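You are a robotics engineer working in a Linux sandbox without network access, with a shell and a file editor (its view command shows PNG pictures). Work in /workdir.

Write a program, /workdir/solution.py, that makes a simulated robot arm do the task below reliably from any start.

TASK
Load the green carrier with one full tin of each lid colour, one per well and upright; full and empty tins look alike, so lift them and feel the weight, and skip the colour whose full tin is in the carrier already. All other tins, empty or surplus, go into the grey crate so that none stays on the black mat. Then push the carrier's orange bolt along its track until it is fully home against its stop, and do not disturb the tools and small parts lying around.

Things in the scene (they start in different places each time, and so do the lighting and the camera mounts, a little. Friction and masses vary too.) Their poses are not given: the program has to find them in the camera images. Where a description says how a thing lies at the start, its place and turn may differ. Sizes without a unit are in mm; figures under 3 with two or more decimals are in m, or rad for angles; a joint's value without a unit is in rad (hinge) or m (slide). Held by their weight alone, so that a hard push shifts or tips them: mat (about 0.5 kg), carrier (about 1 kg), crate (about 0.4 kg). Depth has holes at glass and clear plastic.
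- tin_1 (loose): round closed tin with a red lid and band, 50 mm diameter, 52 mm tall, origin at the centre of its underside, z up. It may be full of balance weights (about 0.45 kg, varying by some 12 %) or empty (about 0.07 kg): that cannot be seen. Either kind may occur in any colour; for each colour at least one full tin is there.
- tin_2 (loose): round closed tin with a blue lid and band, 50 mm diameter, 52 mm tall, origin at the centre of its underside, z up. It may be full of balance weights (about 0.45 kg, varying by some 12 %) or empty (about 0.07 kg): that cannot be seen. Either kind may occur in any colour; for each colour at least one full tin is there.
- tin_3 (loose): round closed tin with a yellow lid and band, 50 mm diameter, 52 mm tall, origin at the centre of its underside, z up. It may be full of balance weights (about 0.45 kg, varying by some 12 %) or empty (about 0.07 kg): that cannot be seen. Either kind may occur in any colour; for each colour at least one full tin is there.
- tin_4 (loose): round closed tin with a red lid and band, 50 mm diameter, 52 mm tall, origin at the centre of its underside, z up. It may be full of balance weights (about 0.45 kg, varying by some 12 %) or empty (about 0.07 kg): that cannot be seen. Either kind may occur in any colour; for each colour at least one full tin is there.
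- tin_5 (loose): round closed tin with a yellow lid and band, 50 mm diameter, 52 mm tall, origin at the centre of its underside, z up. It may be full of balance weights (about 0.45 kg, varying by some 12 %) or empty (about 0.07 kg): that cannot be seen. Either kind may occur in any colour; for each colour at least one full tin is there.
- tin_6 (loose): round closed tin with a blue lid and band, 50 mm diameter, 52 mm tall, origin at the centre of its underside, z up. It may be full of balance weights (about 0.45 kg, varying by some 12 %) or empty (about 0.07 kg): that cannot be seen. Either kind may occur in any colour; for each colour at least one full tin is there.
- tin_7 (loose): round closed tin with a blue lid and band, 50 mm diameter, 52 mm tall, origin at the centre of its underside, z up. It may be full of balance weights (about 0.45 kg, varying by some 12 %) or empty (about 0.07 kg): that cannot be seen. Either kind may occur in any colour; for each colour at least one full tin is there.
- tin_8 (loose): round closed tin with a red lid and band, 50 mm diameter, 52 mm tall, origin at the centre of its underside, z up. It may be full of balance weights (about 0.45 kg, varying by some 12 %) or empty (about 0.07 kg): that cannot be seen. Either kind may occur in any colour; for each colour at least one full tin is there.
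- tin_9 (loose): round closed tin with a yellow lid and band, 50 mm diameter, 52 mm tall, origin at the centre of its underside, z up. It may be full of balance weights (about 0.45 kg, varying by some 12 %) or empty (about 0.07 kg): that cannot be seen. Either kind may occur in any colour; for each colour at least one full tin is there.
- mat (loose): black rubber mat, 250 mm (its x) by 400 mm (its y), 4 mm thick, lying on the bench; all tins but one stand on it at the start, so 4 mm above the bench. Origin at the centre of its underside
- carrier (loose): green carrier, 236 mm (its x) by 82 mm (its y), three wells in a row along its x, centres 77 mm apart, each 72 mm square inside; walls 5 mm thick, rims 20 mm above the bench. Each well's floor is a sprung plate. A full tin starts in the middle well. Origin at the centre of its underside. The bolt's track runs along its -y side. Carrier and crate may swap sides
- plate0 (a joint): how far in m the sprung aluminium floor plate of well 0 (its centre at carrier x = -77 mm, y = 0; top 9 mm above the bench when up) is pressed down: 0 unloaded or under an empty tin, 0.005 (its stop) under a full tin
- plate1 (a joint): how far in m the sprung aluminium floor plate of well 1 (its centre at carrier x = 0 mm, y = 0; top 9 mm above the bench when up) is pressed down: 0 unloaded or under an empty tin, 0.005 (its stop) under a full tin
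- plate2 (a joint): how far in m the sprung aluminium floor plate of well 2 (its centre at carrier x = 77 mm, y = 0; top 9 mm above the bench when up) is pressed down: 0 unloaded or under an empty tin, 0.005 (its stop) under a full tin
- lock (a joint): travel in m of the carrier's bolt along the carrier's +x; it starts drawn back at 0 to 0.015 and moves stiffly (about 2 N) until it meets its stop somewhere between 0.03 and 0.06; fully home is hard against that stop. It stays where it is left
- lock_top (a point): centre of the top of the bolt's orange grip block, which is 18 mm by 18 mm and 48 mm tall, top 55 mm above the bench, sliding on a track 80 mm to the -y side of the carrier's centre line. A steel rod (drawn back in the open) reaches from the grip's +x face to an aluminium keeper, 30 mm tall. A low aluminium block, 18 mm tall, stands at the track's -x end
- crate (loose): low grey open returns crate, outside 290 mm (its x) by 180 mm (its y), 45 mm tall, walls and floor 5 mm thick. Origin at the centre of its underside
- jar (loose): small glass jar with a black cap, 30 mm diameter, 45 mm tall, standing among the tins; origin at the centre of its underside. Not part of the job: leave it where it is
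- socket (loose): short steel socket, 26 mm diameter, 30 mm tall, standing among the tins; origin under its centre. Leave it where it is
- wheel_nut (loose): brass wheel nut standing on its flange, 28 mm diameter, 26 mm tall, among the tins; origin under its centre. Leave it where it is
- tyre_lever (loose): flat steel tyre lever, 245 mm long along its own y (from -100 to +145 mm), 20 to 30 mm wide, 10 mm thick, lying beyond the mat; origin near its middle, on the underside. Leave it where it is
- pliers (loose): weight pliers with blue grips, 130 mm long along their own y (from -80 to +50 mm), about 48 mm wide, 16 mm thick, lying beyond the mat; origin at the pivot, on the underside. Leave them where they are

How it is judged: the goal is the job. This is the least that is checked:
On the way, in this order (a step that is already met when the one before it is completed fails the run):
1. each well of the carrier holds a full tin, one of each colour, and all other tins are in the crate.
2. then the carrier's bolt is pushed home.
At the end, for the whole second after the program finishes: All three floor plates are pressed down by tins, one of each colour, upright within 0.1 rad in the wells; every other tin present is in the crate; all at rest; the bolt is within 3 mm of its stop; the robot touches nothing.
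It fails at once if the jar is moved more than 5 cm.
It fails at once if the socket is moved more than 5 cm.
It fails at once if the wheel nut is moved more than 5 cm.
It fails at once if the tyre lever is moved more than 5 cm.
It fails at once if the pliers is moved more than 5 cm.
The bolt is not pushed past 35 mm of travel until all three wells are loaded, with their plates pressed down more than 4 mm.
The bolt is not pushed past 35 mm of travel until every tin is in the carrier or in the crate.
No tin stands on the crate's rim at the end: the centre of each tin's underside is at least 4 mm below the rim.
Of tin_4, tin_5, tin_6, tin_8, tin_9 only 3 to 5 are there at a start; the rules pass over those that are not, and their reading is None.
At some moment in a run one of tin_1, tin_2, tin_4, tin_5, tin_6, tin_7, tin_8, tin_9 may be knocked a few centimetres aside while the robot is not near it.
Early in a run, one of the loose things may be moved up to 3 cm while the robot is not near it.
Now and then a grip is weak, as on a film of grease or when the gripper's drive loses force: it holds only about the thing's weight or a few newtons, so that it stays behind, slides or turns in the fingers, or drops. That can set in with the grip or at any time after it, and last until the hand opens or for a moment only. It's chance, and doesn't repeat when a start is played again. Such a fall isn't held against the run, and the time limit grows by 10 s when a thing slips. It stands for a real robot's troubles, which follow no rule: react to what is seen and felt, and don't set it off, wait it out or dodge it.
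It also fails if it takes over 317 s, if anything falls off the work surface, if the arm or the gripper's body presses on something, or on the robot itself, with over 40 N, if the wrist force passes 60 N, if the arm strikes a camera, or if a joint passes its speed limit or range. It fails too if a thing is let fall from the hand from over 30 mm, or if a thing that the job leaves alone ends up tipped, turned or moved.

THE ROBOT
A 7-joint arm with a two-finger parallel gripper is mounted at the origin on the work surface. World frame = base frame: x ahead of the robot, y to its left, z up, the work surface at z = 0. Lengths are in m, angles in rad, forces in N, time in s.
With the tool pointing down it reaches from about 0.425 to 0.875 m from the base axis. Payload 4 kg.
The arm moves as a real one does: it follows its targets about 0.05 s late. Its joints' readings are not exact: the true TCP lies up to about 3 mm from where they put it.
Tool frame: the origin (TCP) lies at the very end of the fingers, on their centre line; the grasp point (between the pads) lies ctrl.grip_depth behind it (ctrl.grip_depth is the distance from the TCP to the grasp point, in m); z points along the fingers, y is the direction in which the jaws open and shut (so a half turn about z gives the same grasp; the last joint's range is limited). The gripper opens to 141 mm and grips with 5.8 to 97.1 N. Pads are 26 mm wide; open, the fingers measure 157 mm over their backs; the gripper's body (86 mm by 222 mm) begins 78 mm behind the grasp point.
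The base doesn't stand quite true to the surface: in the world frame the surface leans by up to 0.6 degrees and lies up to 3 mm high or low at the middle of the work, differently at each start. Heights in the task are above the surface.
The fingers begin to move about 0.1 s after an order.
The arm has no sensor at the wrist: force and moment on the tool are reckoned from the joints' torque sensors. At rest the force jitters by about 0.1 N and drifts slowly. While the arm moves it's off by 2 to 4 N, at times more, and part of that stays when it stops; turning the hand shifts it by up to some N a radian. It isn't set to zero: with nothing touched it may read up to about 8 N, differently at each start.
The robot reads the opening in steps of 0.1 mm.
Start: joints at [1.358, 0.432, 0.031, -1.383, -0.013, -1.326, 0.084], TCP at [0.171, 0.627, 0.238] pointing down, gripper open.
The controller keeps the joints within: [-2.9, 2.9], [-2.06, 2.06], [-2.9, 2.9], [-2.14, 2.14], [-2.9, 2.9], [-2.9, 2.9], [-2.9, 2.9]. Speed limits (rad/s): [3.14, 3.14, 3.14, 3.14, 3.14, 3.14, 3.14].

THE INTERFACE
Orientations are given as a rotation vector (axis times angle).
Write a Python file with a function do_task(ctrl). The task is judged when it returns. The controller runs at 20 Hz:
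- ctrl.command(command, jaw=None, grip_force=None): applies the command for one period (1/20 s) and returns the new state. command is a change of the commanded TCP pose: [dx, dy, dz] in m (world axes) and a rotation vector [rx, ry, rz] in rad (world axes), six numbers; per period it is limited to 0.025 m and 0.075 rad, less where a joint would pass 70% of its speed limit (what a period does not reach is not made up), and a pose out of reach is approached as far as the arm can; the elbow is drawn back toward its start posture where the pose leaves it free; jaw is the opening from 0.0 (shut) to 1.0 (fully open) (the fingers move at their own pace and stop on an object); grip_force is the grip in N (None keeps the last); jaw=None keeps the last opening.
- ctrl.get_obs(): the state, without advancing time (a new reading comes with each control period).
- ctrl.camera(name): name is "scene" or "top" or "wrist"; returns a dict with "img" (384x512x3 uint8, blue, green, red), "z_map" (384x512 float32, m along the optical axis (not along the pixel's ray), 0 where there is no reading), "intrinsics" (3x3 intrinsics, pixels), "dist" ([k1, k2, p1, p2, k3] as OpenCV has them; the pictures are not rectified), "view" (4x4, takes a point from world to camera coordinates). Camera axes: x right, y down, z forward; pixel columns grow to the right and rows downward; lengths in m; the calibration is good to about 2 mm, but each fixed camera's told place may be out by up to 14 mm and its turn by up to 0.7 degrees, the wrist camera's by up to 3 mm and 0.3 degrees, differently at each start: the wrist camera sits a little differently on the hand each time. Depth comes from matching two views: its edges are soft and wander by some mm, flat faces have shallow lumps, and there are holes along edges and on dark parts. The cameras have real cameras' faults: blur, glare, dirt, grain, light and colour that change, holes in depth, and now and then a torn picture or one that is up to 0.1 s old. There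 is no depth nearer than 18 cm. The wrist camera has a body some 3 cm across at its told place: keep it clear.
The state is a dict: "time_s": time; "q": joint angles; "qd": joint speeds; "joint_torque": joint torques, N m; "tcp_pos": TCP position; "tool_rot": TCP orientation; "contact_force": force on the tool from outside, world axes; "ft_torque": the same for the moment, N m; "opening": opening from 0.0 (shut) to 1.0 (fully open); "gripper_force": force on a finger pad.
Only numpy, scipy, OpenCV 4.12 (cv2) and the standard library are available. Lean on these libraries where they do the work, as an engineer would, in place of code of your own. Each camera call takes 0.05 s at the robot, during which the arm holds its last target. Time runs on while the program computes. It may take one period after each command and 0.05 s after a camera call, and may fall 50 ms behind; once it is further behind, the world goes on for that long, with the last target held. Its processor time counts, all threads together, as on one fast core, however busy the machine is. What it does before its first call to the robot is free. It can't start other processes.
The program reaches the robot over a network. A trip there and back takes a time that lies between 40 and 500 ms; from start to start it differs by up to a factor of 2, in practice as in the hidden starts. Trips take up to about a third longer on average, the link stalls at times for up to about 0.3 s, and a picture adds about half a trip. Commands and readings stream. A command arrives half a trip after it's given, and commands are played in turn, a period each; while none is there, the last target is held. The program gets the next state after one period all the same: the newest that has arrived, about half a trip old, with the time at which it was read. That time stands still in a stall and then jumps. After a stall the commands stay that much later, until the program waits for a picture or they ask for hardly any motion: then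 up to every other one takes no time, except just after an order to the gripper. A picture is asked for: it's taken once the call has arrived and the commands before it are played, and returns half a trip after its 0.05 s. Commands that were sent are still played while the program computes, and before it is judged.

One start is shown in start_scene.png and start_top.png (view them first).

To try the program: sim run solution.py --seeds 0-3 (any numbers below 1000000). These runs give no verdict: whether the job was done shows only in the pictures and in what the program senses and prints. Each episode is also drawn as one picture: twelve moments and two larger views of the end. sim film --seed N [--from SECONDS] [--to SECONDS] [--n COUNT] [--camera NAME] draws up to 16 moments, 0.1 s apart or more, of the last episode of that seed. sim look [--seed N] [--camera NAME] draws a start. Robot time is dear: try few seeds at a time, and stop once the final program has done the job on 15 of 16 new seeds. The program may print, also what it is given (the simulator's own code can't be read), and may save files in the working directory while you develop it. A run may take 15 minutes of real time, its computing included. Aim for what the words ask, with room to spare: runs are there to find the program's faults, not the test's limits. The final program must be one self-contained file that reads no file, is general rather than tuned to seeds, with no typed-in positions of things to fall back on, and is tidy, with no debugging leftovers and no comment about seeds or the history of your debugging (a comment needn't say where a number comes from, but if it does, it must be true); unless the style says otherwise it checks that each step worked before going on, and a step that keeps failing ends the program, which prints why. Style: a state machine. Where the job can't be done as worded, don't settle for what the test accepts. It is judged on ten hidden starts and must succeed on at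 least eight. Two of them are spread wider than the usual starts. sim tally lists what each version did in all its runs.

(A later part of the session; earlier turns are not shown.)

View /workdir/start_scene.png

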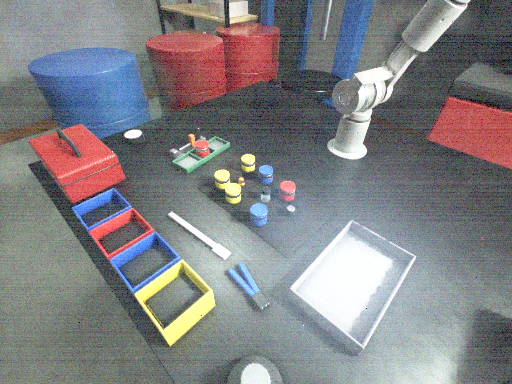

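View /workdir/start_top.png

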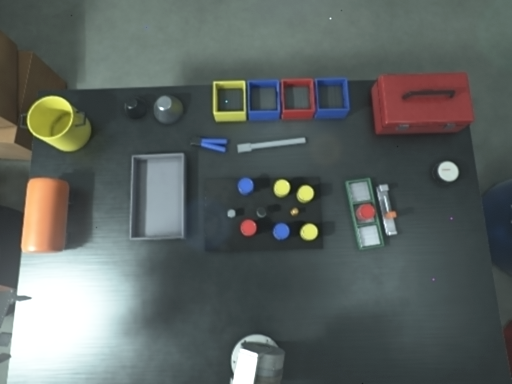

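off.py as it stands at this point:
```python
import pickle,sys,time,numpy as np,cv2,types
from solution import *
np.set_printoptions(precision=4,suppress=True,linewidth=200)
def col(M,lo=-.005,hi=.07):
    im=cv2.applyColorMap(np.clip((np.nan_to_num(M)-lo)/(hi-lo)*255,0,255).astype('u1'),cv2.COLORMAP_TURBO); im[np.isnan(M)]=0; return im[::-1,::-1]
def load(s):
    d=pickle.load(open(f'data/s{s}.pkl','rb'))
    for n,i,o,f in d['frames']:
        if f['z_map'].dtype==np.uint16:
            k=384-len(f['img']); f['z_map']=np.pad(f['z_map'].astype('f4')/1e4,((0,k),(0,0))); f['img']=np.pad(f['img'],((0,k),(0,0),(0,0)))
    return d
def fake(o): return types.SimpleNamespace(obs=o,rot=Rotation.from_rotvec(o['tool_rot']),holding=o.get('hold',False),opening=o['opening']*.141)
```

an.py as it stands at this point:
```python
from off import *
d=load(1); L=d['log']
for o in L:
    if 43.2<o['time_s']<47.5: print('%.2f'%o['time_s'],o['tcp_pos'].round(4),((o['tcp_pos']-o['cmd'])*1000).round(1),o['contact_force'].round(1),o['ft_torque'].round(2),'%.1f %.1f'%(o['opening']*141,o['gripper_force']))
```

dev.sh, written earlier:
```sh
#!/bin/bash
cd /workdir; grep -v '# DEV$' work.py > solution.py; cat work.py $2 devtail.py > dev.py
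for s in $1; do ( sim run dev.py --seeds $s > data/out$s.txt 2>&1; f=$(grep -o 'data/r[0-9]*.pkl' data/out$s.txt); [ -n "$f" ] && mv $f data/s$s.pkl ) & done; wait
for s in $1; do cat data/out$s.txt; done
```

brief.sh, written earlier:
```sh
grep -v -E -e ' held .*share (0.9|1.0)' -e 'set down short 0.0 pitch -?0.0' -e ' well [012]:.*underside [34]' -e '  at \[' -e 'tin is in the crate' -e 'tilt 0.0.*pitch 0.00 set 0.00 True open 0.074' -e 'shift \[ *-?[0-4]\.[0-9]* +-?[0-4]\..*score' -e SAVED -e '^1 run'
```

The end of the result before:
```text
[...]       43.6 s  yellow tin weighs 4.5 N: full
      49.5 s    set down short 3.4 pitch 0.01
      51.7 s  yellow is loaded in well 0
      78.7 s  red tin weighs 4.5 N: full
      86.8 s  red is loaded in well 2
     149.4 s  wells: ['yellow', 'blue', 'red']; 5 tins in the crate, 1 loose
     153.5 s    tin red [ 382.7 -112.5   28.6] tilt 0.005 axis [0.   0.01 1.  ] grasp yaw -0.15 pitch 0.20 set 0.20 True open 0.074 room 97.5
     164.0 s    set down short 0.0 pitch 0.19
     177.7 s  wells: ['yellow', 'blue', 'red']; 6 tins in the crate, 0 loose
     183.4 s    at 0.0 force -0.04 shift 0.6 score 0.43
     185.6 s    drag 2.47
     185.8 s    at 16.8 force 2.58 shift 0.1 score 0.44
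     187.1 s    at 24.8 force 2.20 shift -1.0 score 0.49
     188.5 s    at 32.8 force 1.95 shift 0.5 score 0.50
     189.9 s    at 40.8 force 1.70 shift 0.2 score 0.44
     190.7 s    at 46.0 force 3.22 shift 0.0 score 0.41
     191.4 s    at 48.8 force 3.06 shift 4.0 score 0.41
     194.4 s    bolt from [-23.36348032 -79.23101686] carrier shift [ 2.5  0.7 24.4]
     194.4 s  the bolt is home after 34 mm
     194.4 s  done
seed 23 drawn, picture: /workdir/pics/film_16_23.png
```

```bash
cd /workdir; sed -n 18,26p data/out23.txt; cat > scen_drop.py <<'E'


def _scenario(job):
    """let go of some tins in mid-carry, to exercise the recovery"""
    arm=job.arm; move,step=arm.move,arm.step
    st=dict(n=0,t=None,rng=None)
    def mv(pos,yaw=None,pitch=None,via=None,**k):
        if arm.holding and via is not None:
            st['rng']=st['rng'] or np.random.default_rng(int(job.carrier.xy[0]*1e6))
            st['n']+=1
            if st['n'] in (1,3,5,7):
                T=(0.5+gap(via[1:],via[:-1]).sum()/.24)/PERIOD
                st['t']=-int(T*st['rng'].uniform(.3,.85))
        return move(pos,yaw,pitch,via=via,**k)
    def sp(*a):
        if st['t'] is not None:
            st['t']+=1
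            if st['t']==0: arm.set_jaws(.056); job.say(f'DROP at {arm.pos.round(3)}')
            if st['t']==6: arm.set_jaws(0); st['t']=None
        return step(*a)
    arm.move,arm.step=mv,sp
    job.run()
E
rm data/s2[0-3].pkl; ./dev.sh "24 25 26" scen_drop.py | sh brief.sh | grep -v ' force .* shift '
```

```text
      49.5 s    set down short 3.4 pitch 0.01
      51.7 s    well 0: yellow underside 3.7 tilt 0.012 at [-76.4  -1.5]
      51.7 s    well 1: blue underside 3.6 tilt 0.014 at [-1.1 -1.8]
      51.7 s  yellow is loaded in well 0
      54.2 s    tin blue [556.5 -56.   28.6] tilt 0.003 axis [ 0. -0.  1.] grasp yaw -0.10 pitch 0.00 set 0.00 True open 0.074 room 32.0
      62.0 s    held [ 2.1 -0.   5. ] [-0.017  0.007 -1.   ] share 0.98 n 3894 expected [-0. -0.  3.] [ 0.002  0.001 -1.   ]
      62.0 s    crate shift [ 0.  -0.2  1.4] score 0.45
      64.9 s    set down short 0.0 pitch 0.02
      68.5 s  blue tin is in the crate
seed 24: ran (225.84 s, 1.94 s of it while the program computed)
  peaks (forces smoothed over 0.04 s; joint_speed as a share of its limit): {'wrist_N': 12.38, 'joint_speed': 0.51}
  printed:
      10.9 s    carrier [ 0.49252442 -0.39311041] 0.003 0.64 [0.54 0.  ] crate [0.57772833 0.35079097] -0.118 0.80
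      12.8 s  yellow is loaded already; to sort: red, blue, yellow, red, yellow, blue
      22.1 s  DROP at [0.664 0.306 0.114]
      22.9 s  DISCARD: the tin slipped out of the fingers
      34.9 s  red tin weighs 4.7 N: full
      43.6 s  red is loaded in well 0
      53.3 s  blue tin weighs 4.0 N: full
      54.5 s  DROP at [ 0.657 -0.153  0.109]
      55.2 s  LOAD: the tin slipped out of the fingers
      83.1 s  DROP at [0.49  0.127 0.111]
      83.8 s  DISCARD: the tin slipped out of the fingers
      99.3 s    set down short 0.0 pitch -0.16
     104.5 s    tin yellow [608.3 561.3  31.5] tilt 0.011 axis [0.01 0.   1.  ] grasp yaw 1.40 pitch -0.10 set -0.10 True open 0.074 room 8.0
     108.6 s  GRASP: the arm cannot get above the tin
     122.8 s  blue tin weighs 0.8 N: empty
     124.3 s  DROP at [0.633 0.16  0.112]
     125.1 s  DISCARD: the tin slipped out of the fingers
     131.1 s    profile 0.72 0.59 0.39 0.03 0.01 0.04 0.50 0.64 0.63 0.62 0.58 0.25 0.01 0.01
     131.1 s    tin blue [ 657.3 -265.6   24.6] tilt 1.572 axis [-0.18 -0.98 -0.  ] grasp yaw -1.75 pitch 0.80 set -0.77 True open 0.074 room 20.0
     145.5 s    set down short 0.0 pitch -0.77
     146.7 s  blue tin is put down upright
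     159.3 s  blue tin weighs 4.4 N: full
     166.5 s  blue is loaded in well 2
     172.2 s    tin yellow [608.6 561.4  31.3] tilt 0.013 axis [0.01 0.01 1.  ] grasp yaw 1.40 pitch -0.10 set -0.10 True open 0.074 room 8.0
     176.2 s  GRASP: the arm cannot get above the tin
     181.2 s    tin yellow [608.5 560.9  31.1] tilt 0.012 axis [0.01 0.01 1.  ] grasp yaw 1.40 pitch -0.10 set -0.10 True open 0.074 room 8.0
     224.2 s  stopped: only 6 of 7 tins can be found
seed 24 drawn, picture: /workdir/pics/film_21_24.png
seed 25: ran (210.79 s, 1.77 s of it while the program computed)
  peaks (forces smoothed over 0.04 s; joint_speed as a share of its limit): {'wrist_N': 6.73, 'joint_speed': 0.34}
  printed:
      10.6 s    carrier [0.39943005 0.3496403 ] -0.039 0.68 [0.55 0.  ] crate [ 0.56693804 -0.39902209] 0.078 0.75
      15.9 s  yellow is loaded already; to sort: yellow, red, yellow, blue, red, red, blue, blue
      25.6 s  blue tin weighs 1.0 N: empty
      27.2 s  DROP at [ 0.639 -0.424  0.112]
      27.9 s  DISCARD: the tin slipped out of the fingers
      41.3 s  blue tin weighs 4.6 N: full
      49.9 s  blue is loaded in well 0
      60.6 s  red tin weighs 5.1 N: full
      61.8 s  DROP at [0.658 0.15  0.11 ]
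      62.6 s  LOAD: the tin slipped out of the fingers
      67.6 s    tin red [440.9 -40.   28.7] tilt 0.009 axis [-0.01  0.    1.  ] grasp yaw -0.09 pitch 0.10 set 0.10 True open 0.074 room 26.0
      75.2 s  red tin weighs 3.7 N: full
      83.0 s  red is loaded in well 2
      92.0 s  DROP at [ 0.625 -0.099  0.111]
      92.8 s  DISCARD: the tin slipped out of the fingers
     123.2 s  DROP at [ 0.515 -0.34   0.112]
     123.9 s  DISCARD: the tin slipped out of the fingers
     146.0 s    profile 0.97 0.92 0.58 0.04 0.00 0.30 0.85 0.93 0.95 0.94 0.90 0.36 0.03 0.00
     146.0 s    tin yellow [697.2 -67.9  24.5] tilt 1.576 axis [ 0.06  1.   -0.01] grasp yaw 1.51 pitch 0.00 set -0.01 False open 0.074 room 78.0
     168.7 s    profile 1.00 0.99 0.80 0.10 0.01 0.50 0.97 1.00 1.00 0.99 0.97 0.65 0.02 0.02
     168.7 s    tin red [642.2 376.6  24.6] tilt 1.579 axis [ 0.71  0.7  -0.01] grasp yaw 0.78 pitch 0.00 set -0.01 False open 0.074 room 86.8
     192.6 s  wells: ['blue', 'yellow', 'red']; 6 tins in the crate, 0 loose
     200.2 s    drag 1.86
     209.1 s    bolt from [-26.30466463 -79.161378  ] carrier shift [ 2.3  0.4 22.3]
     209.1 s  the bolt is home after 38 mm
     209.1 s  done
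seed 25 drawn, picture: /workdir/pics/film_22_25.png
seed 26: ran (262.36 s, 2.95 s of it while the program computed)
  peaks (forces smoothed over 0.04 s; joint_speed as a share of its limit): {'wrist_N': 23.34, 'joint_speed': 0.68}
  printed:
      10.9 s    carrier [0.46550059 0.41518237] 0.055 0.61 [0.56 0.  ] crate [ 0.40983786 -0.41156635] -0.094 0.78
      16.4 s  yellow is loaded already; to sort: blue, yellow, blue, red, red, blue, yellow
      18.9 s    tin blue [ 416.9 -149.4   28.3] tilt 0.010 axis [-0.01 -0.01  1.  ] grasp yaw 0.05 pitch 0.10 set 0.10 True open 0.074 room 18.0
      26.2 s  blue tin weighs 0.8 N: empty
      27.0 s  DROP at [ 0.46  -0.252  0.111]
      27.8 s  DISCARD: the tin slipped out of the fingers
      33.2 s    tin yellow [415.2 -61.3  28.4] tilt 0.005 axis [-0.  0.  1.] grasp yaw -0.02 pitch 0.10 set 0.10 True open 0.074 room 38.0
      58.6 s  red tin weighs 4.3 N: full
      59.8 s  DROP at [0.629 0.109 0.109]
      60.5 s  LOAD: the tin slipped out of the fingers
      71.9 s  blue tin weighs 4.3 N: full
      79.7 s  blue is loaded in well 0
      82.0 s    tin yellow [411.   82.2  28.5] tilt 0.002 axis [-0. -0.  1.] grasp yaw -0.33 pitch 0.10 set 0.10 True open 0.074 room 16.0
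      88.8 s  DROP at [ 0.383 -0.083  0.11 ]
      89.6 s  DISCARD: the tin slipped out of the fingers
      94.5 s    tin yellow [ 388.3 -150.4   28.4] tilt 0.007 axis [-0.01 -0.    1.  ] grasp yaw -0.24 pitch 0.10 set 0.10 True open 0.074 room 52.0
     105.6 s    set down short 0.0 pitch 0.10
     118.5 s  red tin weighs 4.8 N: full
     119.5 s  DROP at [0.589 0.293 0.109]
     120.3 s  LOAD: the tin slipped out of the fingers
     135.4 s    set down short 4.6 pitch -0.01
     139.9 s    profile 0.02 0.00 0.22 0.76 0.83 0.85 0.83 0.54 0.04 0.00 0.01 0.43 0.78 0.70
     139.9 s    tin blue [ 479.5 -227.3   24.1] tilt 1.565 axis [0.15 0.99 0.01] grasp yaw -1.72 pitch 0.00 set -0.01 False open 0.074 room 87.2
     160.7 s    profile 0.95 0.98 0.86 0.17 0.00 0.11 0.85 0.98 0.95 0.92 0.88 0.61 0.06 0.00
     160.7 s    tin red [703.  282.8  24.2] tilt 1.575 axis [ 0.55  0.83 -0.  ] grasp yaw 0.99 pitch 0.00 set -0.00 False open 0.074 room 59.5
     172.7 s  red tin is put down lying
     175.9 s    profile 0.91 0.95 0.86 0.10 0.00 0.13 0.89 0.97 0.95 0.95 0.94 0.68 0.04 0.00
     175.9 s    tin red [651.8 226.1  24.2] tilt 1.572 axis [ 0.56  0.83 -0.  ] grasp yaw 0.98 pitch 0.80 set -0.77 True open 0.074 room 38.4
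     191.3 s    set down short 0.0 pitch -0.77
     192.5 s  red tin is put down upright
     205.2 s  red tin weighs 4.0 N: full
     213.2 s  red is loaded in well 2
     215.1 s    profile 0.00 0.00 0.36 0.83 0.84 0.83 0.80 0.64 0.10 0.00 0.02 0.52 0.74 0.63
     215.1 s    tin red [663.  422.6  24.2] tilt 1.567 axis [0.79 0.62 0.  ] grasp yaw 0.66 pitch 0.00 set 0.00 False open 0.074 room 43.6
     244.5 s  wells: ['blue', 'yellow', 'red']; 5 tins in the crate, 0 loose
     252.8 s    drag 1.89
     260.7 s    bolt from [-21.3696728  -78.36529968] carrier shift [ 2.9  0.7 24.9]
     260.7 s  the bolt is home after 32 mm
     260.7 s  done
seed 26 drawn, picture: /workdir/pics/film_20_26.png
```

View /workdir/pics/film_21_24.png

```bash
cd /workdir; tail -22 data/out24.txt; cat > an.py <<'E'
from off import *
d=load(24); L=d['log']
for o in L[::3]:
    if 104.4<o['time_s']<109 or 181<o['time_s']<190: print('%.2f'%o['time_s'],o['tcp_pos'].round(4),((o['tcp_pos']-o['cmd'])*1000).round(1),o['contact_force'].round(1),o['q'].round(2),'%.1f'%(o['opening']*141))
b=Bench(); b.add_clutter(View(d['frames'][0][3],b))
cv2.imwrite('pics/a.png',np.vstack([col(d['height'],0,.18),col(b.clutter,0,.18)]))
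d=load(26)
for o in d['log']:
    if 134.6<o['time_s']<135.7: print('%.2f'%o['time_s'],o['tcp_pos'].round(4),((o['tcp_pos']-o['cmd'])*1000).round(1),o['contact_force'].round(1),'%.1f'%(o['opening']*141))
E
python3 an.py; grep -B3 'short 4.6' data/out26.txt;  grep -B3 'short 3.4' data/out23.txt; grep -B3 'pitch -0.16' data/out24.txt
```

View /workdir/pics/a.png

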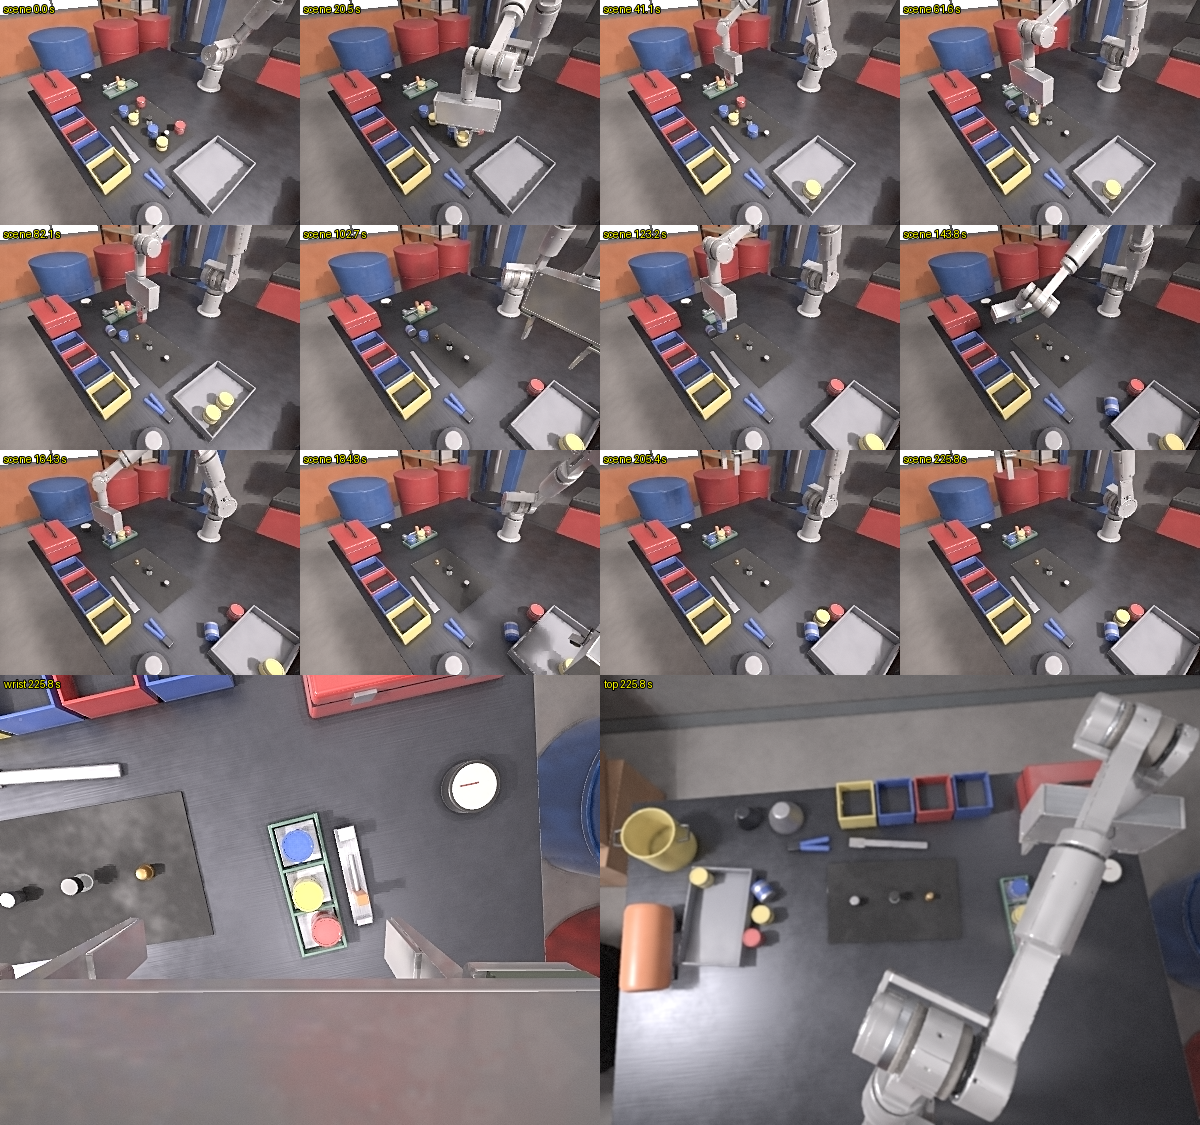

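```text
     146.7 s  blue tin is put down upright
     152.0 s    tin blue [ 635.3 -269.9   24.6] tilt 0.007 axis [-0.01 -0.    1.  ] grasp yaw -0.14 pitch 0.00 set 0.00 True open 0.074 room 42.0
     159.3 s  blue tin weighs 4.4 N: full
     161.0 s    held [ 0.1 -0.   3. ] [-0.013  0.003 -1.   ] share 1.00 n 2788 expected [ 0.1 -0.   3. ] [-0.007  0.003 -1.   ]
     161.0 s    carrier shift [ 0.7 -0.8  7.5] score 0.14
     163.9 s    set down short 0.0 pitch 0.01
     166.5 s    well 0: red underside 3.7 tilt 0.008 at [-70.9 -11.3]
     166.5 s    well 1: yellow underside 3.6 tilt 0.004 at [-5.   3.8]
     166.5 s    well 2: blue underside 3.6 tilt 0.009 at [76.7  1.3]
     166.5 s  blue is loaded in well 2
     172.2 s    tin yellow [608.6 561.4  31.3] tilt 0.013 axis [0.01 0.01 1.  ] grasp yaw 1.40 pitch -0.10 set -0.10 True open 0.074 room 8.0
     176.2 s  GRASP: the arm cannot get above the tin
     181.2 s    tin yellow [608.5 560.9  31.1] tilt 0.012 axis [0.01 0.01 1.  ] grasp yaw 1.40 pitch -0.10 set -0.10 True open 0.074 room 8.0
     191.6 s    held [-0.3 -0.3  2.4] [ 0.068 -0.012 -0.998] share 1.00 n 3219 expected [-1.6 -0.1  2.9] [ 0.109  0.008 -0.994]
     191.6 s    crate shift [-0.1 -0.8 12.8] score 0.11
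     195.3 s    set down short 0.0 pitch -0.07
     197.8 s  yellow tin is in the crate
     197.8 s    at [ 7. 39.]
     224.2 s  stopped: only 6 of 7 tins can be found
    SAVED data/r879264386.pkl
seed 24 drawn, picture: /workdir/pics/film_21_24.png
1 run
104.53 [0.5953 0.5532 0.1507] [ 0.2 -0.4 -0.1] [1.4 0.  1.8] [ 0.73  0.79  0.18 -0.98 -0.13 -1.38  0.5 ] 90.0
104.92 [0.5948 0.5534 0.151 ] [-0.3 -0.   0.3] [1.9 0.2 2.7] [ 0.73  0.79  0.17 -0.98 -0.13 -1.38  0.5 ] 90.0
105.08 [0.5948 0.5533 0.151 ] [-0.7 -0.4  0.9] [0.9 0.  1.8] [ 0.73  0.79  0.17 -0.98 -0.12 -1.38  0.49] 77.0
105.22 [0.5962 0.5546 0.1508] [0.  0.5 2. ] [0.6 0.  3.2] [ 0.73  0.79  0.17 -0.98 -0.13 -1.38  0.46] 74.1
105.38 [0.5967 0.5553 0.1468] [-0.6  0.4  0.2] [0.1 1.  2.6] [ 0.73  0.79  0.18 -0.99 -0.13 -1.37  0.4 ] 74.0
105.53 [0.5976 0.556  0.142 ] [-1.3  0.1 -1.8] [2.1 0.8 2.2] [ 0.72  0.79  0.19 -1.   -0.14 -1.35  0.32] 74.0
105.67 [0.5992 0.5571 0.1388] [-1.5  0.1 -1.6] [0.4 0.6 2.7] [ 0.71  0.78  0.21 -1.02 -0.16 -1.33  0.2 ] 74.0
105.83 [0.6001 0.5573 0.1353] [-2.4 -1.1 -1.5] [-0.8 -0.2  1.7] [ 0.69  0.78  0.23 -1.04 -0.17 -1.3   0.07] 74.0
105.97 [0.6019 0.5582 0.1317] [-2.5 -1.4 -1.7] [-0.4  0.4  2.1] [ 0.68  0.77  0.25 -1.06 -0.17 -1.28 -0.08] 74.0
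106.12 [0.6038 0.5592 0.1283] [-2.2 -1.4 -2. ] [1.  0.2 0.4] [ 0.66  0.77  0.27 -1.07 -0.18 -1.26 -0.21] 74.0
106.28 [0.6055 0.56   0.1254] [-1.8 -1.5 -2.5] [-0.4  0.5  3. ] [ 0.64  0.77  0.29 -1.08 -0.18 -1.25 -0.33] 74.0
106.42 [0.6087 0.5585 0.124 ] [ 0.6 -3.6 -2.3] [-0.1  0.2  1.7] [ 0.63  0.77  0.3  -1.09 -0.18 -1.24 -0.42] 74.0
106.58 [0.6123 0.5559 0.1238] [ 3.8 -6.5 -1.7] [-2.1 -1.5  2.3] [ 0.62  0.77  0.3  -1.09 -0.17 -1.24 -0.48] 74.0
106.72 [0.6132 0.5565 0.1237] [ 4.5 -5.9 -1.6] [-1.9 -0.9  0.9] [ 0.62  0.77  0.3  -1.09 -0.17 -1.23 -0.51] 74.0
106.88 [0.6085 0.5615 0.1234] [-0.2 -1.  -1.9] [-1.  -0.8 -0.1] [ 0.63  0.77  0.3  -1.09 -0.16 -1.23 -0.51] 74.0
107.03 [0.6044 0.5649 0.123 ] [-4.3  2.5 -2.2] [-2.2 -0.8  0. ] [ 0.64  0.77  0.29 -1.09 -0.15 -1.23 -0.52] 74.0
107.17 [0.6033 0.5655 0.1228] [-5.3  3.1 -2.4] [-2.1  0.6 -0.1] [ 0.64  0.77  0.28 -1.09 -0.15 -1.23 -0.52] 74.0
107.33 [0.6075 0.5617 0.1242] [-1.1 -0.7 -1.1] [-1.2  0.2  1.5] [ 0.64  0.77  0.27 -1.08 -0.14 -1.23 -0.53] 74.0
107.47 [0.6103 0.5597 0.1253] [ 1.7 -2.7  0. ] [-0.3 -0.6  0.7] [ 0.65  0.77  0.26 -1.08 -0.13 -1.23 -0.53] 74.0
107.62 [0.6118 0.5587 0.1261] [ 3.1 -3.8  0.8] [-0.7 -0.5  0. ] [ 0.65  0.77  0.25 -1.08 -0.13 -1.23 -0.53] 74.0
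107.78 [0.6109 0.5599 0.1267] [ 2.3 -2.6  1.5] [ 0.3 -0.5  1.3] [ 0.65  0.77  0.25 -1.08 -0.12 -1.23 -0.54] 74.0
107.92 [0.6071 0.5647 0.1273] [-1.6  2.3  2.1] [-0.5 -0.6  1.4] [ 0.66  0.77  0.24 -1.07 -0.12 -1.23 -0.54] 74.0
108.08 [0.6042 0.5678 0.1278] [-4.4  5.3  2.6] [-0.2 -1.4  2.4] [ 0.67  0.77  0.24 -1.07 -0.11 -1.23 -0.54] 74.0
108.22 [0.6061 0.5654 0.1267] [-2.5  3.   1.5] [-0.4  0.4  1.7] [ 0.67  0.77  0.23 -1.07 -0.11 -1.23 -0.54] 74.0
108.38 [0.6089 0.5621 0.1258] [ 0.3 -0.3  0.6] [-2.2  0.1  0.5] [ 0.67  0.77  0.22 -1.07 -0.11 -1.23 -0.55] 74.0
108.53 [0.6111 0.5598 0.1254] [ 2.4 -2.7  0.1] [-2.8  0.3  2.1] [ 0.67  0.77  0.22 -1.07 -0.1  -1.23 -0.55] 74.0
108.67 [0.6107 0.5602 0.1253] [ 2.1 -2.2 -0.7] [-1.7 -0.9  1.8] [ 0.67  0.77  0.21 -1.07 -0.1  -1.23 -0.55] 74.0
108.83 [0.6081 0.5634 0.1267] [-0.5  1.  -6. ] [-1.4  0.3  0.6] [ 0.68  0.77  0.21 -1.06 -0.1  -1.23 -0.55] 74.0
108.97 [0.6049 0.5656 0.132 ] [ -3.7   3.2 -12.4] [-0.3  0.7  1.5] [ 0.68  0.77  0.21 -1.05 -0.09 -1.25 -0.55] 74.0
181.02 [0.5941 0.5571 0.1551] [-0.9 -0.4 -0.8] [-0.6 -0.9  2.3] [ 0.78  0.81  0.07 -0.93 -0.05 -1.4   0.47] 90.0
181.17 [0.595  0.5569 0.1553] [ 0.  -0.6 -0.6] [-0.2 -0.4  3.1] [ 0.78  0.81  0.08 -0.93 -0.06 -1.4   0.47] 90.0
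181.57 [0.5952 0.5571 0.1551] [ 0.1 -0.2 -0.4] [-0.4  0.2  2. ] [ 0.78  0.81  0.08 -0.93 -0.06 -1.4   0.47] 90.0
181.72 [0.595  0.5579 0.155 ] [-0.3  0.6 -0.1] [-0.3  1.   1.9] [ 0.78  0.81  0.08 -0.93 -0.06 -1.4   0.47] 82.2
181.87 [0.5946 0.559  0.1535] [-1.2  1.5 -0.4] [-1.8  2.4  3.3] [ 0.77  0.81  0.09 -0.94 -0.07 -1.39  0.44] 74.3
182.02 [0.5944 0.5598 0.1521] [-2.5  1.9  0.5] [0.3 1.9 1.6] [ 0.77  0.81  0.1  -0.95 -0.08 -1.38  0.39] 74.0
182.17 [0.5946 0.5612 0.1497] [-3.7  2.8  1.2] [-0.1 -0.1  4.6] [ 0.76  0.8   0.11 -0.97 -0.09 -1.37  0.31] 74.0
182.32 [0.5953 0.5626 0.1463] [-4.7  3.5  1.7] [1.4 1.2 1.8] [ 0.75  0.79  0.13 -0.99 -0.1  -1.34  0.21] 74.0
182.47 [0.5966 0.5621 0.1423] [-5.4  2.4  1.9] [0.3 0.2 1.5] [ 0.74  0.78  0.16 -1.01 -0.12 -1.32  0.08] 74.0
182.62 [0.5982 0.5623 0.138 ] [-5.6  2.   1.8] [-1.  -0.2  1.5] [ 0.72  0.78  0.18 -1.03 -0.13 -1.29 -0.06] 74.0
182.77 [0.6001 0.5629 0.1339] [-5.4  1.9  1.6] [-0.8  0.1  0.9] [ 0.7   0.77  0.21 -1.05 -0.14 -1.27 -0.2 ] 74.0
182.92 [0.6019 0.5633 0.1303] [-5.1  1.8  1.1] [-0.8 -0.6  0.5] [ 0.68  0.77  0.23 -1.07 -0.14 -1.25 -0.33] 74.0
183.07 [0.6035 0.5634 0.1274] [-4.5  1.6  0.4] [ 0.5 -1.9  4.7] [ 0.67  0.77  0.25 -1.08 -0.14 -1.24 -0.42] 74.0
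183.22 [0.6059 0.5624 0.1262] [-2.7  0.4  0.5] [-0.2 -1.2  2.6] [ 0.66  0.77  0.26 -1.08 -0.14 -1.24 -0.49] 74.0
183.37 [0.6085 0.5611 0.1259] [-0.3 -1.1  0.7] [-2.4 -0.9  1.5] [ 0.65  0.77  0.26 -1.08 -0.14 -1.23 -0.52] 74.0
183.52 [0.6099 0.5597 0.1257] [ 1.1 -2.4  0.6] [ 0.3 -0.4  1.3] [ 0.65  0.77  0.25 -1.08 -0.13 -1.23 -0.53] 74.0
183.67 [0.6087 0.5603 0.1255] [-0.1 -1.8  0.4] [ 1.3 -1.2  1.2] [ 0.65  0.77  0.25 -1.08 -0.13 -1.23 -0.54] 74.0
183.82 [0.6059 0.5632 0.1254] [-2.9  1.1  2.2] [ 1.2 -1.3  1.8] [ 0.66  0.77  0.24 -1.08 -0.12 -1.23 -0.54] 74.0
183.97 [0.6049 0.5664 0.1239] [-3.9  4.2  7.4] [ 0.1 -0.4  1.4] [ 0.67  0.77  0.23 -1.08 -0.12 -1.22 -0.54] 74.0
184.12 [0.6065 0.5668 0.1159] [-2.3  4.7 10.8] [-2.6 -2.8  3.7] [ 0.67  0.78  0.23 -1.08 -0.11 -1.21 -0.54] 74.0
184.27 [0.6084 0.5632 0.1014] [-0.4  1.1 10.3] [-1.  -0.2 -0.2] [ 0.67  0.79  0.22 -1.1  -0.11 -1.18 -0.55] 74.0
184.42 [0.6098 0.5608 0.0863] [ 1.  -1.3  8.6] [ 0.2 -0.   1.8] [ 0.67  0.8   0.21 -1.11 -0.1  -1.16 -0.55] 74.0
184.57 [0.6107 0.5594 0.0734] [ 1.9 -2.7  5.8] [ 2.  -2.7  2. ] [ 0.67  0.81  0.2  -1.12 -0.1  -1.14 -0.55] 74.0
184.72 [0.6086 0.5616 0.0651] [-0.2 -0.5  2.4] [ 0.7 -2.   0.2] [ 0.68  0.82  0.2  -1.13 -0.1  -1.12 -0.55] 74.0
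184.87 [0.6068 0.5637 0.0619] [-2.   1.6  0.2] [ 1.7 -1.9  0.6] [ 0.68  0.82  0.19 -1.13 -0.09 -1.12 -0.56] 74.0
185.02 [0.6049 0.5654 0.0616] [-3.9  3.3 -0.2] [ 0.5 -0.9  1.6] [ 0.69  0.82  0.19 -1.13 -0.09 -1.12 -0.56] 74.0
185.17 [0.6055 0.5641 0.0612] [-3.3  2.  -0.6] [ 0.3 -1.9 -0.1] [ 0.69  0.82  0.18 -1.13 -0.09 -1.12 -0.56] 74.0
185.32 [0.6068 0.562  0.0607] [-2.  -0.1 -1. ] [-0.9 -0.9  1.7] [ 0.69  0.82  0.18 -1.13 -0.09 -1.12 -0.56] 74.0
185.47 [0.6078 0.5609 0.0606] [-1.  -1.3 -1.1] [-0.3  0.3  0.7] [ 0.69  0.82  0.18 -1.13 -0.08 -1.12 -0.56] 74.0
185.62 [0.6088 0.5609 0.0613] [-0.  -1.2 -0.5] [ 0.  -0.4  0.7] [ 0.69  0.82  0.17 -1.13 -0.08 -1.12 -0.56] 74.0
185.77 [0.6089 0.5613 0.0615] [ 0.1 -0.8 -0.1] [ 0.5 -0.8  0.8] [ 0.69  0.82  0.17 -1.13 -0.08 -1.12 -0.57] 74.0
185.92 [0.6082 0.5621 0.0613] [-0.6 -0.1  2.2] [ 1.1 -0.4  0.5] [ 0.69  0.82  0.17 -1.13 -0.08 -1.12 -0.57] 74.0
186.07 [0.6086 0.5638 0.0584] [-0.2  1.6  6.1] [ 0.6 -1.2 -0.1] [ 0.7   0.83  0.16 -1.13 -0.07 -1.11 -0.57] 74.0
186.22 [0.6083 0.5648 0.0511] [-0.5  2.7  6.4] [ 1.5 -1.2  4. ] [ 0.7   0.83  0.16 -1.13 -0.07 -1.1  -0.57] 74.0
186.37 [0.6069 0.5645 0.0431] [-1.9  2.4  2.5] [ 1.1 -0.2 -0.3] [ 0.7   0.84  0.16 -1.14 -0.07 -1.09 -0.57] 74.0
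186.52 [0.6072 0.5637 0.0403] [-1.7  1.6  0.1] [-0.6  0.3 -0.3] [ 0.7   0.84  0.16 -1.14 -0.07 -1.08 -0.57] 74.0
186.67 [0.6078 0.5628 0.0403] [-1.   0.7  0.1] [-0.3  0.4  0.5] [ 0.7   0.84  0.15 -1.14 -0.07 -1.08 -0.57] 74.0
186.82 [0.608  0.5624 0.0403] [-0.8  0.3  0.1] [ 0.1 -0.   1.3] [ 0.7   0.84  0.15 -1.14 -0.06 -1.08 -0.57] 74.0
186.97 [0.6078 0.5622 0.0399] [-1.1  0.1 -0.3] [-0.7 -0.1  2.1] [ 0.7   0.84  0.15 -1.14 -0.06 -1.08 -0.58] 71.7
187.12 [0.6075 0.5621 0.0396] [-1.3  0.  -0.6] [0.  0.4 2.1] [ 0.7   0.84  0.15 -1.14 -0.06 -1.08 -0.58] 52.8
187.27 [0.6077 0.5621 0.0396] [-1.1  0.  -0.6] [-0.4  0.5  2.5] [ 0.7   0.84  0.15 -1.14 -0.06 -1.08 -0.58] 49.8
187.42 [0.6077 0.5621 0.0396] [-1.1  0.  -1.8] [-0.4  0.1  2.6] [ 0.71  0.84  0.14 -1.14 -0.06 -1.08 -0.58] 49.8
187.57 [0.6068 0.5614 0.0397] [-2.  -0.7 -8.1] [ 1.9 -0.2 -3.7] [ 0.71  0.84  0.14 -1.14 -0.06 -1.09 -0.58] 49.8
187.72 [0.6052 0.5604 0.0441] [ -3.6  -1.7 -16.4] [-1.  -1.  -7.3] [ 0.71  0.84  0.14 -1.13 -0.06 -1.1  -0.58] 49.8
187.87 [0.607  0.5617 0.0621] [ -1.8  -0.4 -15. ] [-0.5  0.3 -2.8] [ 0.71  0.83  0.14 -1.12 -0.06 -1.13 -0.58] 49.8
188.02 [0.6082 0.5617 0.0821] [ -0.6  -0.4 -11.6] [ 0.2 -1.3 -5. ] [ 0.71  0.81  0.14 -1.1  -0.05 -1.16 -0.58] 49.8
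188.17 [0.6088 0.5617 0.099 ] [-0.  -0.4 -7.4] [ 1.1 -1.1 -4. ] [ 0.71  0.8   0.14 -1.08 -0.05 -1.18 -0.58] 49.8
188.32 [0.6084 0.5623 0.1098] [-0.5  0.2 -3. ] [-1.1 -1.2 -3.7] [ 0.71  0.79  0.15 -1.07 -0.05 -1.2  -0.58] 49.8
188.47 [0.6078 0.5627 0.1138] [-1.   0.6 -0.2] [-1.1 -1.  -4.2] [ 0.71  0.79  0.15 -1.07 -0.05 -1.21 -0.58] 49.8
188.62 [0.6076 0.5626 0.1139] [-1.2  0.5 -0.1] [-1.3 -1.4 -5.5] [ 0.71  0.79  0.15 -1.07 -0.05 -1.21 -0.58] 49.8
188.77 [0.6072 0.563  0.1139] [-1.5  1.3 -0.1] [-0.5 -1.8 -4.9] [ 0.71  0.79  0.15 -1.07 -0.05 -1.21 -0.58] 49.8
188.92 [0.6069 0.5632 0.1145] [-1.2  3.9  0.6] [-2.3 -1.  -4.3] [ 0.71  0.79  0.14 -1.07 -0.05 -1.21 -0.57] 49.8
189.07 [0.6077 0.5597 0.1158] [0.9 6.3 2. ] [ 0.8  2.  -3.3] [ 0.71  0.78  0.13 -1.08 -0.04 -1.2  -0.55] 49.8
189.22 [0.6055 0.5518 0.1146] [0.6 8.2 1. ] [ 1.7  1.1 -2.2] [ 0.72  0.77  0.12 -1.1  -0.03 -1.19 -0.5 ] 49.8
189.37 [0.6035 0.5405 0.1145] [ 0.5 11.   1.1] [ 0.1  1.7 -3.2] [ 0.72  0.75  0.09 -1.14 -0.02 -1.16 -0.43] 49.8
189.52 [0.6016 0.5253 0.1143] [ 0.2 13.5  1.3] [ 1.2  0.9 -3.6] [ 0.73  0.73  0.05 -1.18 -0.   -1.14 -0.34] 49.8
189.67 [0.6    0.5065 0.1141] [ 0.  15.3  1.5] [-0.4  2.1 -3.4] [ 0.75  0.71  0.01 -1.23  0.02 -1.11 -0.22] 49.8
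189.82 [0.5987 0.4853 0.1138] [ 0.3 16.4  1.6] [ 1.1  1.  -4.3] [ 0.76  0.69 -0.04 -1.27  0.03 -1.08 -0.09] 49.8
189.97 [0.5967 0.4628 0.1134] [ 1.3 16.4  1.7] [ 0.4  0.6 -3.8] [ 0.78  0.67 -0.08 -1.32  0.05 -1.06  0.06] 49.8
134.65 [ 0.4062 -0.4541  0.074 ] [-0.2 -0.2 -0.1] [ 0.9 -1.8 -4.8] 49.8
134.70 [ 0.4062 -0.4542  0.0737] [-0.2 -0.2  0.8] [ 0.8 -2.1 -5. ] 49.8
134.75 [ 0.4063 -0.4543  0.0732] [-0.  -0.3  2.2] [ 0.7 -1.8 -4.8] 49.8
134.80 [ 0.4065 -0.4544  0.0724] [ 0.1 -0.5  3.9] [ 1.5 -2.1 -4.2] 49.8
134.85 [ 0.4067 -0.4546  0.0706] [ 0.3 -0.7  5.1] [ 1.4 -1.  -4.9] 49.8
134.90 [ 0.4068 -0.4547  0.068 ] [ 0.4 -0.7  5.8] [ 2.1 -2.  -5. ] 49.8
134.95 [ 0.4067 -0.4546  0.0648] [ 0.3 -0.6  6.1] [ 0.9 -1.6 -4.5] 49.8
135.00 [ 0.4066 -0.4544  0.0612] [ 0.2 -0.5  6.2] [ 1.6 -0.7 -4.9] 49.8
135.05 [ 0.4065 -0.4543  0.0574] [ 0.1 -0.4  5.9] [ 1.5  0.1 -6.6] 49.8
135.10 [ 0.4064 -0.4542  0.0536] [ 0.  -0.3  5.5] [ 2.  -1.  -5.5] 49.8
135.15 [ 0.4063 -0.4542  0.0499] [-0.1 -0.2  4.8] [ 1.8 -1.2 -7. ] 49.8
135.20 [ 0.4063 -0.4541  0.0466] [-0.1 -0.2  3.9] [ 1.7 -2.6 -7.6] 49.8
135.25 [ 0.4062 -0.4541  0.0438] [-0.2 -0.1  3. ] [ 0.4 -1.4 -8.1] 49.8
135.30 [ 0.4062 -0.4539  0.043 ] [-0.2  0.1  3.5] [-1.1  1.2 10.2] 49.8
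135.35 [ 0.4063 -0.4538  0.0429] [-0.1  0.1  4.2] [-3.3  2.5 18.2] 49.8
135.40 [ 0.4063 -0.4538  0.0429] [-0.1  0.1 -0. ] [-3.6  3.8 21.5] 49.8
135.45 [ 0.4063 -0.4539  0.0429] [-0.1  0.1  0. ] [-2.9  2.1 16.5] 49.8
135.50 [ 0.4063 -0.4538  0.043 ] [-0.1  0.1  0.1] [-2.4  1.3 12.5] 49.8
135.55 [ 0.4063 -0.4539  0.0429] [-0.1  0.1  0. ] [-2.2  1.1  8.5] 50.0
135.60 [ 0.4074 -0.4542  0.0418] [ 1.  -0.3 -1.1] [ 3.7 -1.8 -5.3] 53.7
135.65 [ 0.4078 -0.4548  0.0423] [ 1.5 -0.9 -0.6] [ 3.5 -2.2 -1.6] 58.3
     124.3 s    tin blue [442.3 162.6  28.4] tilt 0.004 axis [-0.  0.  1.] grasp yaw 0.22 pitch 0.00 set 0.00 True open 0.074 room 51.2
     133.3 s    held [0.6 0.  3.4] [ 0.01  -0.001 -1.   ] share 0.99 n 3688 expected [0.1 0.  3. ] [-0.004 -0.002 -1.   ]
     133.3 s    crate shift [-0.1 -0.8  2.3] score 0.45
     135.4 s    set down short 4.6 pitch -0.01
      43.6 s  yellow tin weighs 4.5 N: full
      46.9 s    held [-0.2 -0.   3.4] [-0.01 -0.   -1.  ] share 0.99 n 3493 expected [0.  0.1 3. ] [-0.001 -0.004 -1.   ]
      46.9 s    carrier shift [-0.2  1.1  1.4] score 0.43
      49.5 s    set down short 3.4 pitch 0.01
      88.3 s    tin red [499.9 250.6  24.4] tilt 0.003 axis [-0. -0.  1.] grasp yaw -0.19 pitch 0.00 set 0.00 True open 0.074 room 12.0
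      96.0 s    held [-0.6  1.2  8.3] [ 0.155 -0.17  -0.973] share 1.00 n 3215 expected [ 0. -0.  3.] [-0.003  0.001 -1.   ]
      96.0 s    crate shift [0. 0. 0.] score 0.02
      99.3 s    set down short 0.0 pitch -0.16
```

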